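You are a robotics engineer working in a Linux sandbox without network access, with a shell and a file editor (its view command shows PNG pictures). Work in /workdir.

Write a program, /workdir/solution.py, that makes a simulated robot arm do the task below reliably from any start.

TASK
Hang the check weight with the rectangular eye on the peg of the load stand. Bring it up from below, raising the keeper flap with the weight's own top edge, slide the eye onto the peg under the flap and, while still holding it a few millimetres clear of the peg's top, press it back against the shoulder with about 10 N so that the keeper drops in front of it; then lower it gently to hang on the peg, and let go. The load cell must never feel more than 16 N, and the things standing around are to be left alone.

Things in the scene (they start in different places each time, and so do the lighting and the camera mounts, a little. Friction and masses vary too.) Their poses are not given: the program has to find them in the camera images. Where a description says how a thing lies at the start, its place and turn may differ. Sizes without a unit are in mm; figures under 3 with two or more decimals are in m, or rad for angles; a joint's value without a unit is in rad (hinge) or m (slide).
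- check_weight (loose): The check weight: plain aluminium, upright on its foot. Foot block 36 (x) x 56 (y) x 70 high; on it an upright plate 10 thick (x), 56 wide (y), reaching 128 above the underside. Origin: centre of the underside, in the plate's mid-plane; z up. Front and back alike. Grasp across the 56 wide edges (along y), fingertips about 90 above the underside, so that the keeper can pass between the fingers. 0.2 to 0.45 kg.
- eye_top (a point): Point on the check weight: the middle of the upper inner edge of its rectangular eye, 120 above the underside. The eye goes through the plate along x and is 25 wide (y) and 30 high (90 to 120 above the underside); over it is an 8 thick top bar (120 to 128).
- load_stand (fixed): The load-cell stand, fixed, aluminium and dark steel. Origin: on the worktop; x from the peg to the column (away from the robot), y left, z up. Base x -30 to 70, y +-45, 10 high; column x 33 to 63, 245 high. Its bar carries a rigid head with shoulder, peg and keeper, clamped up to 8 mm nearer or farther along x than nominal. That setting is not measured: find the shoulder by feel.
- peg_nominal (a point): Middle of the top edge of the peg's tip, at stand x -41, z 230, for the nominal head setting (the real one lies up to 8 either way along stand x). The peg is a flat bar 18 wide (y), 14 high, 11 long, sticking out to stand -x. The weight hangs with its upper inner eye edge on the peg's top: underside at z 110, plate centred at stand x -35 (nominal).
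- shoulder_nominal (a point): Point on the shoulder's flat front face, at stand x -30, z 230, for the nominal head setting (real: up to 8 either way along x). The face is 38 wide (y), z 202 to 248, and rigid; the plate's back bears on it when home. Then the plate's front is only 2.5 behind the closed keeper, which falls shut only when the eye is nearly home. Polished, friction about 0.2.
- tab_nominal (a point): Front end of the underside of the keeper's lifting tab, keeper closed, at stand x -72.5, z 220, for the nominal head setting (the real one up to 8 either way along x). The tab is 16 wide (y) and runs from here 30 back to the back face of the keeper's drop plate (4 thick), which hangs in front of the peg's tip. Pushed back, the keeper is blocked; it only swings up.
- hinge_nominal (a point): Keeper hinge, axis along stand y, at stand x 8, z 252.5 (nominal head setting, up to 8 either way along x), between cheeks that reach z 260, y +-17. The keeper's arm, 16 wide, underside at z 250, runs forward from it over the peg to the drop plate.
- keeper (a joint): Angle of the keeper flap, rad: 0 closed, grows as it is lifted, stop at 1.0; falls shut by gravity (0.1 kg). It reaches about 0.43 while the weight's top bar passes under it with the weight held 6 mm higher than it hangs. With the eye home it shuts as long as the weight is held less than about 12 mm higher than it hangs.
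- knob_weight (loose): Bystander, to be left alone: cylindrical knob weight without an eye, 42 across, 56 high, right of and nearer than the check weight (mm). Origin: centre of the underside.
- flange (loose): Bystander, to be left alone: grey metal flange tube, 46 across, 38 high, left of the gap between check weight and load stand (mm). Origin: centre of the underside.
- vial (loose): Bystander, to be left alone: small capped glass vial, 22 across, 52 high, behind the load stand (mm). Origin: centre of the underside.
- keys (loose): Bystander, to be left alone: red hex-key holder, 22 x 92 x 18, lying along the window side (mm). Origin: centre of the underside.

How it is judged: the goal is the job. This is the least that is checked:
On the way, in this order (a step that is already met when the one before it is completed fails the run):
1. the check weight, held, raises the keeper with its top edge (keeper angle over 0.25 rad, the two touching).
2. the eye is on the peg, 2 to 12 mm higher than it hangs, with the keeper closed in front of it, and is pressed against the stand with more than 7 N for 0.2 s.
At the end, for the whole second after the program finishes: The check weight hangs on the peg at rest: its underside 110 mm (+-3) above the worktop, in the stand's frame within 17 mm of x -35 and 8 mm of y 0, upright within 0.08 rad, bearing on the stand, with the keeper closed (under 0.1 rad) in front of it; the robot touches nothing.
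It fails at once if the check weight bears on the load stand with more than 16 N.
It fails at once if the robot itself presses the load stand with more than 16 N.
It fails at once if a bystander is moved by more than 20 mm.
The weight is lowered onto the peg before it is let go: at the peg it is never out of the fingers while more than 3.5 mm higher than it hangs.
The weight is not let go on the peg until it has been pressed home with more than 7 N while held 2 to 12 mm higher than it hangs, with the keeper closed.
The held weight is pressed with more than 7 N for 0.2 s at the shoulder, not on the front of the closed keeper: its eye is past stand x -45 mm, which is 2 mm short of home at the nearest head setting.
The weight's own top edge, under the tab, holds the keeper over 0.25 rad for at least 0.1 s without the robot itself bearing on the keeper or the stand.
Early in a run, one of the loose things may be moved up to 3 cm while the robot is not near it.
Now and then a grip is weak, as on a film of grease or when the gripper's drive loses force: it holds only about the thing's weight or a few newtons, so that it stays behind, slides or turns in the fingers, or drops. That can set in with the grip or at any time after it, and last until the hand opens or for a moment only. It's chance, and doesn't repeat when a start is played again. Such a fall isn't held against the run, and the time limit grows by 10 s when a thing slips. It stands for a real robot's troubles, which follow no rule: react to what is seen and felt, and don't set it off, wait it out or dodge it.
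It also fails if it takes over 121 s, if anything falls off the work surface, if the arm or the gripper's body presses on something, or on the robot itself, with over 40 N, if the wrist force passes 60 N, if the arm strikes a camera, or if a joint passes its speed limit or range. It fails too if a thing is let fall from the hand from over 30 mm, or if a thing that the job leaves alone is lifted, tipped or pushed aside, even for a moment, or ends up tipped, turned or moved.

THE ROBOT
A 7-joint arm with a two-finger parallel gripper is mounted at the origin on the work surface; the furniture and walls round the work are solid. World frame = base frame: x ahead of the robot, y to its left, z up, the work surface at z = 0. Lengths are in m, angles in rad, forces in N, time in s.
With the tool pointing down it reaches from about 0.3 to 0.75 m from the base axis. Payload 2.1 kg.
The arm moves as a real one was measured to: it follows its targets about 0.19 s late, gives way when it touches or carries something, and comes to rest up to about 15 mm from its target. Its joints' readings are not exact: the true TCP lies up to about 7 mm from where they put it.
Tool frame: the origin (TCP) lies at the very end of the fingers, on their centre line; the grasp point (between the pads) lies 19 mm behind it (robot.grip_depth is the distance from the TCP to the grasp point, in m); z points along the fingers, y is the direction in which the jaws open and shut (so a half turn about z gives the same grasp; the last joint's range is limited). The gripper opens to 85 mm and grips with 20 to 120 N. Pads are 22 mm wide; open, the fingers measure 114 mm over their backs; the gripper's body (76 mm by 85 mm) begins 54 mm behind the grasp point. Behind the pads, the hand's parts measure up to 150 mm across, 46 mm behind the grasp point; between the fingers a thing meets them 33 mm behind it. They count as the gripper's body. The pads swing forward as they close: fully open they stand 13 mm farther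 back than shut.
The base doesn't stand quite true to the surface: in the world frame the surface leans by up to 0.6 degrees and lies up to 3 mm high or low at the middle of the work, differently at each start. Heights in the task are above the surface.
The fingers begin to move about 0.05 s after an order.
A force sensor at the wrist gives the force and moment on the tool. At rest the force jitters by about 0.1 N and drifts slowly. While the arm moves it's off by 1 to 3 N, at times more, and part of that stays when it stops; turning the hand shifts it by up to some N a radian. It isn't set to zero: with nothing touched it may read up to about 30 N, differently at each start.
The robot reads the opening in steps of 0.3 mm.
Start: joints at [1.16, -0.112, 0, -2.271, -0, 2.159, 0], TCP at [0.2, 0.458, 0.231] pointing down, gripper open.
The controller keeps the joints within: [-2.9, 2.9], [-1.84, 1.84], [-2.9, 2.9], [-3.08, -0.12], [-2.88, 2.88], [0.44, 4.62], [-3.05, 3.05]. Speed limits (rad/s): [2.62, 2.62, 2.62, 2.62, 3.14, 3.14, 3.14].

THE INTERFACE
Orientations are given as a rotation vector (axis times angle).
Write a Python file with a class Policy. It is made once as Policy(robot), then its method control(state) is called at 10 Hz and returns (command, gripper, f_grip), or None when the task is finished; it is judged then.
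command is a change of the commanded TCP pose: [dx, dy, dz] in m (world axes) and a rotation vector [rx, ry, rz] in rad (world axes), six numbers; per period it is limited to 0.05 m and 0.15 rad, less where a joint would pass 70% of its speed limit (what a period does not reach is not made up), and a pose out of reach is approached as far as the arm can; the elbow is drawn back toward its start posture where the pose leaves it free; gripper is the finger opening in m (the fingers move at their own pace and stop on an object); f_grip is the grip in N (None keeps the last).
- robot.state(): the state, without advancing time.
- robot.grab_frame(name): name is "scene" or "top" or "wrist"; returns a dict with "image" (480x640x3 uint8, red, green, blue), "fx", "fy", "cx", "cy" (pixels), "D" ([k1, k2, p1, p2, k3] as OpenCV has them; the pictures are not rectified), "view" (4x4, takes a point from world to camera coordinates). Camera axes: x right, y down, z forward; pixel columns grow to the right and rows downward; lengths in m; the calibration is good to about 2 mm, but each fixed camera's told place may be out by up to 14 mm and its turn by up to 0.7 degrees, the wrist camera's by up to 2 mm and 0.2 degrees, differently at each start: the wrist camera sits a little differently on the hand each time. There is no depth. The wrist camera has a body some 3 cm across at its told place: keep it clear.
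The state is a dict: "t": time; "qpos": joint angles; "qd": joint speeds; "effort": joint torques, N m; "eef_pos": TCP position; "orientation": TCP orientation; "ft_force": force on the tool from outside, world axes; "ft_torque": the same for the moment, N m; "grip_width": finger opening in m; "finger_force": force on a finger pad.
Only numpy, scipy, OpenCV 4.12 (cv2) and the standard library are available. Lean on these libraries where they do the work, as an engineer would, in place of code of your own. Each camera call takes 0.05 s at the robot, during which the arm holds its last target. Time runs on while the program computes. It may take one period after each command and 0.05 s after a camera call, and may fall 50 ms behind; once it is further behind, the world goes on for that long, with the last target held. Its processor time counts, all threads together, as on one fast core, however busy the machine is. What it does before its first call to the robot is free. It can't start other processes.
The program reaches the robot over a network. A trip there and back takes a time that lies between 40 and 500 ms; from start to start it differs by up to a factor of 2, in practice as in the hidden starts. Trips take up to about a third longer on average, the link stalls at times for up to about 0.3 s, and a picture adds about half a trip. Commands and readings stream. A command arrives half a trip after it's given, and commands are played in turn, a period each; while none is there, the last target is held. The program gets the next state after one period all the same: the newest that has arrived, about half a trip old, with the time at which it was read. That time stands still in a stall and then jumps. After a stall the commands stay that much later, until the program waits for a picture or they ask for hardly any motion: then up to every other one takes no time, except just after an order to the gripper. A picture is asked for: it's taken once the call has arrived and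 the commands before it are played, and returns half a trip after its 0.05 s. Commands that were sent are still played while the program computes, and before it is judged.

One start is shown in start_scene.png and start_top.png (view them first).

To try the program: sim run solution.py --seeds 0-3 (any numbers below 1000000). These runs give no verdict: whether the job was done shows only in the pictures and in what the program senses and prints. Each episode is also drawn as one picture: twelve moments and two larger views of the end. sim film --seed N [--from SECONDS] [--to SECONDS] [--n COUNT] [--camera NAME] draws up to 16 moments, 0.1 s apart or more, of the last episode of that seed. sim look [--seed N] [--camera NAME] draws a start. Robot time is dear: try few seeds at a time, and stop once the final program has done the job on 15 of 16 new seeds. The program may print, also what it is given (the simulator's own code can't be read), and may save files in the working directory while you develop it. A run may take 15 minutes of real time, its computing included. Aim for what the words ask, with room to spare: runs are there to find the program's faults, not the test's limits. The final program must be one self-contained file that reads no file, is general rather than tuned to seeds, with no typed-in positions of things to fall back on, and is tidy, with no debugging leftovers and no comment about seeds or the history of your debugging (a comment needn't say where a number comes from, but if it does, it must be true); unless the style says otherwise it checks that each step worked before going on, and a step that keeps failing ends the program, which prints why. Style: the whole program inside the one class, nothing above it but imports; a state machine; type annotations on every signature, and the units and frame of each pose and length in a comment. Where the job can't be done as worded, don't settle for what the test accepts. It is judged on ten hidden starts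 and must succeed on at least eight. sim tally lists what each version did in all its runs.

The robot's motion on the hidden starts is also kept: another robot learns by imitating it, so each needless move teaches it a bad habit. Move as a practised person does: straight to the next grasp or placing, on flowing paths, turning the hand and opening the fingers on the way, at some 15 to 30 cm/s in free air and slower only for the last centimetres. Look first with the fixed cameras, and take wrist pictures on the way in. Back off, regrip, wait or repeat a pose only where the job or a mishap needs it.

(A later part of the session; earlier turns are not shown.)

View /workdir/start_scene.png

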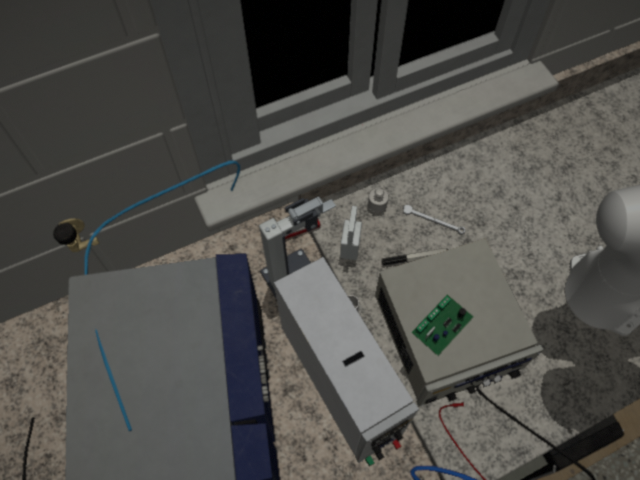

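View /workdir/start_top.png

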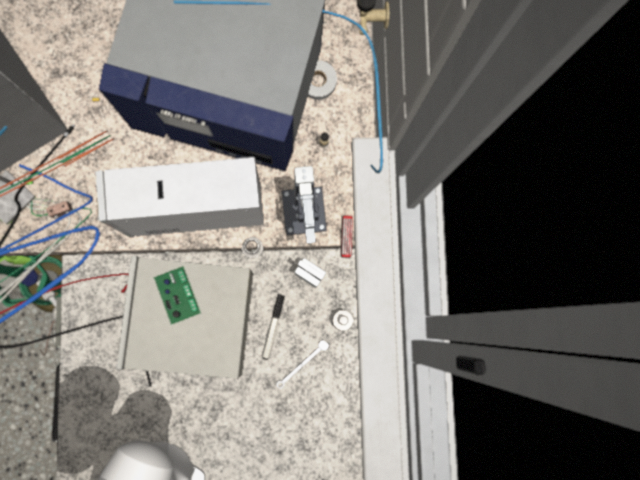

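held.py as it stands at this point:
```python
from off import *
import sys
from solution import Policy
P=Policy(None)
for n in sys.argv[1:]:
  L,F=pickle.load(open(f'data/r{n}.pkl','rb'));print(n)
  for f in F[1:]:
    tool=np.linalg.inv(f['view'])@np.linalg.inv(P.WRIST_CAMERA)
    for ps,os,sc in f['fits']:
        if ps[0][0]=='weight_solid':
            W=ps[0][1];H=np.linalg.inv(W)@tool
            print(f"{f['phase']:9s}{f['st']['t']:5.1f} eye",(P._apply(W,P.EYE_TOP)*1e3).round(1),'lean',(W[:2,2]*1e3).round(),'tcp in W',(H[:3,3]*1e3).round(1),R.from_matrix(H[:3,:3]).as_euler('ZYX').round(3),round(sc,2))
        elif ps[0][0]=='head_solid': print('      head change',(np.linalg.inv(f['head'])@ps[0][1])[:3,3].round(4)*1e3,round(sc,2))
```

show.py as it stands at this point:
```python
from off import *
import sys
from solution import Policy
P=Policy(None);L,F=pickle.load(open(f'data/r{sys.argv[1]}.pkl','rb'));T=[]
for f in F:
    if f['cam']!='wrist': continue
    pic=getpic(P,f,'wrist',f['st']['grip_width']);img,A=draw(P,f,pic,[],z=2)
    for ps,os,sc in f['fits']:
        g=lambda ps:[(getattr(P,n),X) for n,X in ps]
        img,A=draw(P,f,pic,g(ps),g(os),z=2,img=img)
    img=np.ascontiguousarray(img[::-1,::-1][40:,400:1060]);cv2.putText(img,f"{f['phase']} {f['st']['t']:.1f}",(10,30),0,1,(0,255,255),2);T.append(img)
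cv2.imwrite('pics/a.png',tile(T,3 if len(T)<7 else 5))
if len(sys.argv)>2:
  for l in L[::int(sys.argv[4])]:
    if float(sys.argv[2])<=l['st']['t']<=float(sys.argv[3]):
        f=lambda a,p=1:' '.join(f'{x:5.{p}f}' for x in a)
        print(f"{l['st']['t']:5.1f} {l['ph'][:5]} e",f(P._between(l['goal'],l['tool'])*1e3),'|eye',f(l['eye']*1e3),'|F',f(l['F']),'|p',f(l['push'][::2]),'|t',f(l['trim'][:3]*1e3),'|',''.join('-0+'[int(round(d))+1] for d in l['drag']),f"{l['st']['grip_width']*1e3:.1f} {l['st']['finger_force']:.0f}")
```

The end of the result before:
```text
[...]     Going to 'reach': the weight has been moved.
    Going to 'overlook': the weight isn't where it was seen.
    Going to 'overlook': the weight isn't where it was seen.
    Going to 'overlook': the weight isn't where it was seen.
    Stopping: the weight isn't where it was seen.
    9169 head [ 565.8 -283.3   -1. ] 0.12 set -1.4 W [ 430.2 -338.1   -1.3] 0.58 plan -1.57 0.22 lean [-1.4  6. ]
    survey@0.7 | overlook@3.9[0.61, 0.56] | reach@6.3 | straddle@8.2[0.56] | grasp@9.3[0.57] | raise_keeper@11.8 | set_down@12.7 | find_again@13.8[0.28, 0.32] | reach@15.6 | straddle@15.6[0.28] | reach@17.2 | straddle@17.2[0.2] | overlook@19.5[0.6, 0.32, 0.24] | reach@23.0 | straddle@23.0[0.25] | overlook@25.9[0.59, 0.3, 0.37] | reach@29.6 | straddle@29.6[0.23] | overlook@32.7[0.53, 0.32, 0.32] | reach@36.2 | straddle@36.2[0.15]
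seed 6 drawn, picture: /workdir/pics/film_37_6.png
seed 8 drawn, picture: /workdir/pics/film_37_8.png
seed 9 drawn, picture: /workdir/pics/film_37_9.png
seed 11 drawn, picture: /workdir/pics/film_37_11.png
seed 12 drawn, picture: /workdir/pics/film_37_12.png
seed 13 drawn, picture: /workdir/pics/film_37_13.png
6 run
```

```bash
cd /workdir; python3 held.py 4795 8180; python3 show.py 8180 19 25.2 2; python3 show.py 4420 9.6 13 2; python3 show.py 4795; python3 -c "
import cv2,numpy as np
a=cv2.imread('pics/a.png')[:920];cv2.imwrite('pics/a.png',cv2.resize(a,None,fx=.6,fy=.6))
cv2.imwrite('pics/b.png',np.vstack([cv2.imread(f'pics/film_37_{s}.png')[675:] for s in (12,8)]))"
```

View /workdir/pics/a.png

View /workdir/pics/b.png

```text
4795
overlook   4.2 eye [ 368.7 -313.2  119.9] lean [ 3. 14.] tcp in W [-23.2 -18.1 358.3] [ 0.295 -0.179 -3.121] 0.58
straddle   6.9 eye [ 370.6 -305.6  120.8] lean [ 3. 12.] tcp in W [-36.6  11.3 156.2] [-0.03  -0.661 -3.112] 0.38
grasp      9.9 eye [ 372.7 -308.1  121.5] lean [ 4. 13.] tcp in W [ 9.8 -0.7 97.1] [-0.016 -0.654 -3.133] 0.37
align     13.8 eye [ 488.9 -333.5  237.3] lean [-48.  16.] tcp in W [ 9.8 -1.  96.3] [-0.014 -0.596 -3.137] 0.44
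straddle  19.3 eye [ 364.2 -302.4  120.9] lean [ 4. 13.] tcp in W [-14.6 -11.3 142. ] [ 0.016 -0.625 -3.141] 0.38
grasp     22.4 eye [ 365.  -302.7  122.1] lean [ 4. 13.] tcp in W [12.3 -1.2 97.1] [-0.009 -0.649 -3.134] 0.42
align     26.3 eye [ 488.6 -334.3  237.6] lean [-48.  18.] tcp in W [11.9 -0.6 96.2] [-0.01  -0.593 -3.133] 0.41
straddle  31.9 eye [ 357.9 -298.   120.1] lean [ 4. 13.] tcp in W [-15.4  -9.1 144.5] [-0.046 -0.625  3.141] 0.35
grasp     35.0 eye [ 356.7 -299.8  122.1] lean [ 3. 13.] tcp in W [13.3 -0.6 97.7] [ 0.078 -0.65  -3.141] 0.45
align     38.9 eye [ 488.3 -333.5  237.7] lean [-49.  20.] tcp in W [13.2 -0.3 96.7] [ 0.075 -0.593 -3.135] 0.38
straddle  44.6 eye [ 349.2 -296.   119.9] lean [ 4. 14.] tcp in W [-13.   -6.7 146.9] [-0.007 -0.628 -3.141] 0.39
grasp     47.7 eye [ 349.7 -296.9  121.7] lean [ 3. 12.] tcp in W [11.4 -0.8 95. ] [-0.022 -0.647 -3.127] 0.47
align     51.7 eye [ 489.4 -333.7  237.2] lean [-47.  15.] tcp in W [11.2 -0.9 94.3] [-0.02  -0.594 -3.131] 0.44
8180
overlook   3.9 eye [ 355.1 -326.9  118.6] lean [-3. 11.] tcp in W [ -0.7  71.4 359. ] [ 1.118 -0.17  -3.124] 0.57
straddle   6.5 eye [ 357.  -317.2  122. ] lean [-2. 13.] tcp in W [ -7.9  -5.2 145.2] [-0.017 -0.214 -3.13 ] 0.66
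grasp      8.6 eye [ 357.  -317.3  121.9] lean [-2. 13.] tcp in W [ 6.5 -0.6 93.7] [ 0.    -0.224  3.134] 0.69
align     12.5 eye [ 529.4 -327.9  239.1] lean [-7. 11.] tcp in W [ 6.5 -0.7 93.7] [ 0.    -0.223  3.134] 0.62
      head change [ 1.3 -0.3 -0. ] 0.25
align     16.2 eye [ 531.1 -329.   236.3] lean [-3. 12.] tcp in W [ 6.1 -0.6 94.1] [ 0.    -0.226  3.135] 0.6
      head change [ 2.7 -1.1  0. ] 0.49
press     20.5 eye [ 557.4 -325.8  239.8] lean [ 6. 27.] tcp in W [14.1 -0.9 97. ] [-0.001 -0.245  3.135] 0.54
      head change [-4.1  0.1  0.2] 0.47
press     24.5 eye [ 557.3 -325.3  239.5] lean [ 5. 11.] tcp in W [15.7 -1.  98.1] [-0.002 -0.25   3.136] 0.54
      head change [-0.1  0.1  0.4] 0.45
release   28.0 eye [ 555.8 -330.1  232.7] lean [ 1. 16.] tcp in W [  4.1   4.6 170.3] [-0.014 -0.267 -3.14 ] 0.56
 19.1 press e  -5.0   0.4   1.6  -0.8  -0.9   1.1 |eye  -4.9   0.9   9.1 |F  -0.4   0.2   1.1 |p   0.8   3.2 |t   0.7  -1.7   0.1 | ++++--+ 55.3 47
 19.3 press e  -4.7  -0.1   1.1  -0.3   4.0   1.4 |eye  -4.6   0.4   8.6 |F  -1.7   0.5   1.2 |p   2.4   3.2 |t   0.7  -1.6   0.3 | 0+++--+ 55.3 47
 19.5 press e  -4.5  -0.4   0.5   0.2   7.2   1.7 |eye  -4.4   0.0   8.1 |F  -2.2   0.8   1.3 |p   4.0   3.2 |t   0.7  -1.5   0.4 | 0++000+ 55.3 47
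 19.7 press e  -4.2  -0.6   0.4   0.5   7.5   1.8 |eye  -4.0  -0.2   8.0 |F  -3.1   0.7   1.5 |p   5.6   3.2 |t   0.7  -1.5   0.2 | 00+-0+0 55.3 47
 19.9 press e  -4.1  -0.5   0.4   0.5   7.5   1.9 |eye  -4.0  -0.1   8.0 |F  -3.2   0.2   1.4 |p   7.2   3.2 |t   0.7  -1.5   0.2 | 00+-++0 55.3 47
 20.1 press e  -3.7  -0.5   0.6  -0.2   6.4   2.1 |eye  -3.6  -0.2   8.2 |F  -3.1   0.1   0.8 |p   8.7   3.2 |t   0.7  -1.5   0.3 | --+-++0 55.3 47
 20.2 press e  -1.4  -0.3   1.6  -4.3   0.2   3.6 |eye  -1.4  -0.1   9.1 |F  -3.2  -0.0   1.1 |p  10.3   3.2 |t   0.7  -1.4   0.3 | --+-++0 55.3 46
 20.5 press e   0.9  -0.1   2.7  -8.2  -5.9   5.1 |eye  -2.2   0.1   6.9 |F  -2.7  -0.2   1.5 |p  -0.0   3.2 |t   0.7  -1.3  -0.8 | -0+0+00 55.3 44
 21.1 press e  -0.0  -1.9   1.7  -8.8  -5.8  -0.3 |eye  -2.6  -1.5   6.7 |F   1.2   0.5   0.8 |p  -0.0   3.2 |t   0.6  -0.6  -0.4 | -0+0+0- 55.0 47
 21.3 press e  -0.9  -1.9   0.8  -9.6  -0.9  -0.3 |eye  -2.6  -1.5   6.7 |F   0.9   0.4   0.8 |p  -0.0   3.2 |t   0.5  -0.1  -0.2 | -0+++0- 55.0 47
 21.5 press e  -1.7  -1.9  -0.2  -9.6   4.1  -0.8 |eye  -2.5  -1.4   6.5 |F   0.6   0.4   0.8 |p  -0.0   3.2 |t   0.5   0.2  -0.1 | -0+++0- 55.0 47
 21.7 press e  -2.4  -1.7  -1.1  -8.5   7.9  -2.4 |eye  -2.3  -1.2   6.5 |F   0.5   0.4   0.7 |p  -0.0   3.2 |t   0.5   0.4  -0.3 | --++++- 55.0 47
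 21.9 press e  -2.0  -1.3  -1.0  -5.6   6.1  -4.8 |eye  -2.0  -0.9   6.6 |F   0.7   0.6   0.9 |p  -0.0   3.2 |t   0.5   0.6  -0.4 | --+++0- 55.0 47
 22.1 press e  -1.7  -0.8  -0.9  -2.4   4.1  -7.0 |eye  -1.6  -0.5   6.7 |F   0.6   0.4   0.8 |p   1.6   3.2 |t   0.4   0.7  -0.3 | --0++0- 55.0 47
 22.3 press e  -1.3  -0.3  -0.8   0.6   1.8  -6.9 |eye  -1.2  -0.1   6.7 |F   0.4   0.4   0.7 |p   3.2   3.2 |t   0.5   0.6  -0.3 | 0-0++0- 55.0 47
 22.5 press e  -1.2  -0.3  -0.7   0.6   1.5  -6.4 |eye  -1.2  -0.1   6.8 |F   0.5   0.4   0.8 |p   4.8   3.2 |t   0.5   0.6  -0.3 | 0-0++0- 55.0 47
 22.7 press e  -0.3   0.2  -0.1   0.1   0.2  -4.8 |eye  -0.3   0.3   7.5 |F  -0.6   0.1   0.7 |p   6.4   3.2 |t   0.5   0.6  -0.3 | --+++0- 55.0 46
 22.9 press e  -0.2   0.3  -0.0  -0.3   0.1  -3.0 |eye  -0.2   0.3   7.5 |F  -1.3  -0.1   0.9 |p   7.9   3.2 |t   0.5   0.5  -0.3 | --+++0- 55.0 47
 23.1 press e  -0.1   0.4   0.1  -0.7  -0.0  -1.1 |eye  -0.1   0.4   7.6 |F  -2.2  -0.2   0.9 |p   9.5   3.2 |t   0.5   0.4  -0.3 | --+++0- 55.0 47
 23.3 press e   0.3   0.7   0.4  -1.1  -0.6   0.5 |eye   0.4   0.7   7.9 |F  -2.7  -0.2   0.5 |p  11.1   3.2 |t   0.5   0.2  -0.3 | --+++0- 55.0 47
 23.5 press e   0.9   1.0   0.9  -1.6  -1.5   2.1 |eye   1.0   0.9   8.4 |F  -5.6   0.6   1.0 |p  12.7   3.2 |t   0.5  -0.1  -0.3 | -0+++-- 53.2 126
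 23.7 press e   1.0   1.0   0.9  -1.7  -1.5   2.6 |eye   1.0   0.9   8.4 |F  -5.7   0.3   1.1 |p  14.1   3.2 |t   0.6  -0.3  -0.3 | -0+++-- 53.2 126
 23.9 press e   1.0   1.1   0.9  -1.8  -1.6   2.8 |eye   1.1   0.9   8.4 |F  -6.5   0.0   0.6 |p  15.1   3.2 |t   0.6  -0.5  -0.3 | -0+++-0 53.2 126
 24.1 press e   1.1   1.1   0.9  -1.3  -1.1   3.0 |eye   1.2   1.0   8.4 |F  -7.9  -0.3   0.6 |p  15.5   3.2 |t   0.6  -0.7  -0.3 | -0+++-0 53.2 126
 24.3 press e   1.1   1.2   0.9   0.2   0.5   3.4 |eye   1.2   1.0   8.4 |F  -9.5  -0.4   1.1 |p  15.1   3.2 |t   0.6  -0.9  -0.3 | -++++-0 53.2 125
 24.5 press e   1.1   1.3   0.8   1.4   1.9   3.7 |eye  -0.1   1.0   7.0 |F -10.3  -0.3   1.4 |p  14.9   3.2 |t   0.7  -1.2  -0.5 | -+0++-0 53.2 125
 25.1 lower e   0.7   1.2   2.5   2.1   4.4   4.1 |eye  -0.1   1.0   6.9 |F -10.4   0.1   2.0 |p  11.8   3.2 |t   0.7  -1.4  -0.4 | -++0++0 53.2 125
  9.7 raise e   1.4  -1.0  -8.9   0.7  -0.9  -7.4 |eye -155.5 -31.6 -111.0 |F   2.1  10.8  -0.7 |p   0.0   3.2 |t   2.2  -1.4  -0.3 | --+++-- 55.3 49
  9.9 raise e  -1.3  -1.3 -27.2   0.1  -1.6 -61.7 |eye -155.5 -31.6 -111.0 |F   2.0  10.8  -0.7 |p   0.0   3.2 |t   1.6  -1.0   0.1 | --+++-- 55.3 49
 10.1 raise e  -6.3  -4.1 -49.6  -1.4  -5.2 -227.9 |eye -155.3 -31.5 -110.9 |F   2.6  10.7  -4.4 |p   0.0   3.2 |t   1.4  -0.9   0.3 | --+-+-- 55.3 49
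 10.3 raise e -18.2  -8.8 -63.8  -2.1  -8.2 -442.2 |eye -154.3 -30.9 -106.4 |F   3.4  11.1  -6.3 |p   0.0   3.2 |t   1.1  -0.9   0.2 | --+++-- 55.3 49
 10.5 raise e -42.7 -17.8 -56.7  -7.6  -9.6 -606.8 |eye -151.8 -32.2 -90.2 |F   2.5  11.0  -5.6 |p   0.0   3.2 |t   0.8  -0.8   0.2 | -++++-- 55.3 49
 10.7 raise e -69.0 -23.0 -35.4  -6.4 -13.1 -632.2 |eye -148.4 -30.7 -65.5 |F   2.1   9.4  -5.6 |p   0.0   3.2 |t   0.5  -0.5   0.3 | +++++-- 55.3 49
 10.9 raise e -79.6 -20.5 -14.7  -6.5  -9.0 -499.6 |eye -140.8 -26.5 -43.4 |F   1.5  11.2  -5.2 |p   0.0   3.2 |t   0.7  -0.3   0.2 | +++++-- 55.3 49
 11.1 raise e -70.5 -11.9  -1.5  -7.9  -3.6 -288.2 |eye -121.2 -18.2 -30.0 |F   2.3  10.3  -4.9 |p   0.0   3.2 |t   0.8  -0.1  -0.3 | -++++-+ 55.3 49
 11.3 set_d e -32.8  -3.3   4.6  -9.7  -3.8 -110.3 |eye -91.1  -6.3 -23.6 |F   2.1  11.4  -2.9 |p   0.0   3.2 |t   0.9  -0.1  -1.0 | --+-++- 64.1 0
 11.5 set_d e   6.7  -0.6   9.3 -12.0  -5.6   7.5 |eye -68.3  -1.8 -19.5 |F   2.9  10.9  -1.6 |p   0.0   3.2 |t   0.9  -0.0  -2.5 | ----0++ 64.1 0
 11.7 set_d e  41.2   1.8  10.3 -12.0  -3.6 129.5 |eye -56.3  -2.3 -20.6 |F   2.8  10.9  -2.0 |p   0.0   3.2 |t   0.9   0.7  -4.4 | -----++ 64.1 0
 11.9 set_d e  66.0   9.3  11.6  -9.4  -0.1 291.8 |eye -56.8  -1.3 -22.1 |F   2.4  11.1  -1.9 |p   0.0   3.2 |t   0.9   0.9  -4.9 | +----++ 62.6 0
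 12.1 find_ e  56.5   9.1   7.5  -6.9  -0.3 266.6 |eye -66.1  -2.5 -26.2 |F   2.7  10.9  -1.8 |p   0.0   3.2 |t   0.8   1.0  -5.0 | -0+--0- 45.9 0
 12.3 find_ e  36.2   5.9   3.4  -3.3  -2.9 168.5 |eye -85.8  -7.5 -30.4 |F   2.6  10.9  -2.9 |p   0.0   3.2 |t   0.6   1.2  -4.8 | --+-0-- 45.9 0
 12.5 find_ e  12.4   1.7   0.3  -4.1  -0.9  47.1 |eye -108.7 -13.7 -33.7 |F   1.8  11.3  -2.1 |p   0.0   0.0 |t   0.6   1.2  -4.7 | -0+0--- 45.9 0
 12.7 find_ e   5.4   1.8   0.8  -1.0  -0.9  26.8 |eye -115.6 -14.4 -33.2 |F   1.7  11.3  -2.5 |p   0.0   0.0 |t   0.7   1.1  -4.8 | -0+0--+ 45.9 0
 12.9 find_ e   5.2   1.2   1.5  -1.8  -1.9  25.9 |eye -115.8 -15.0 -32.5 |F   2.2  11.2  -1.9 |p   0.0   0.0 |t   0.8   1.1  -4.9 | -0+0--+ 50.6 0
```

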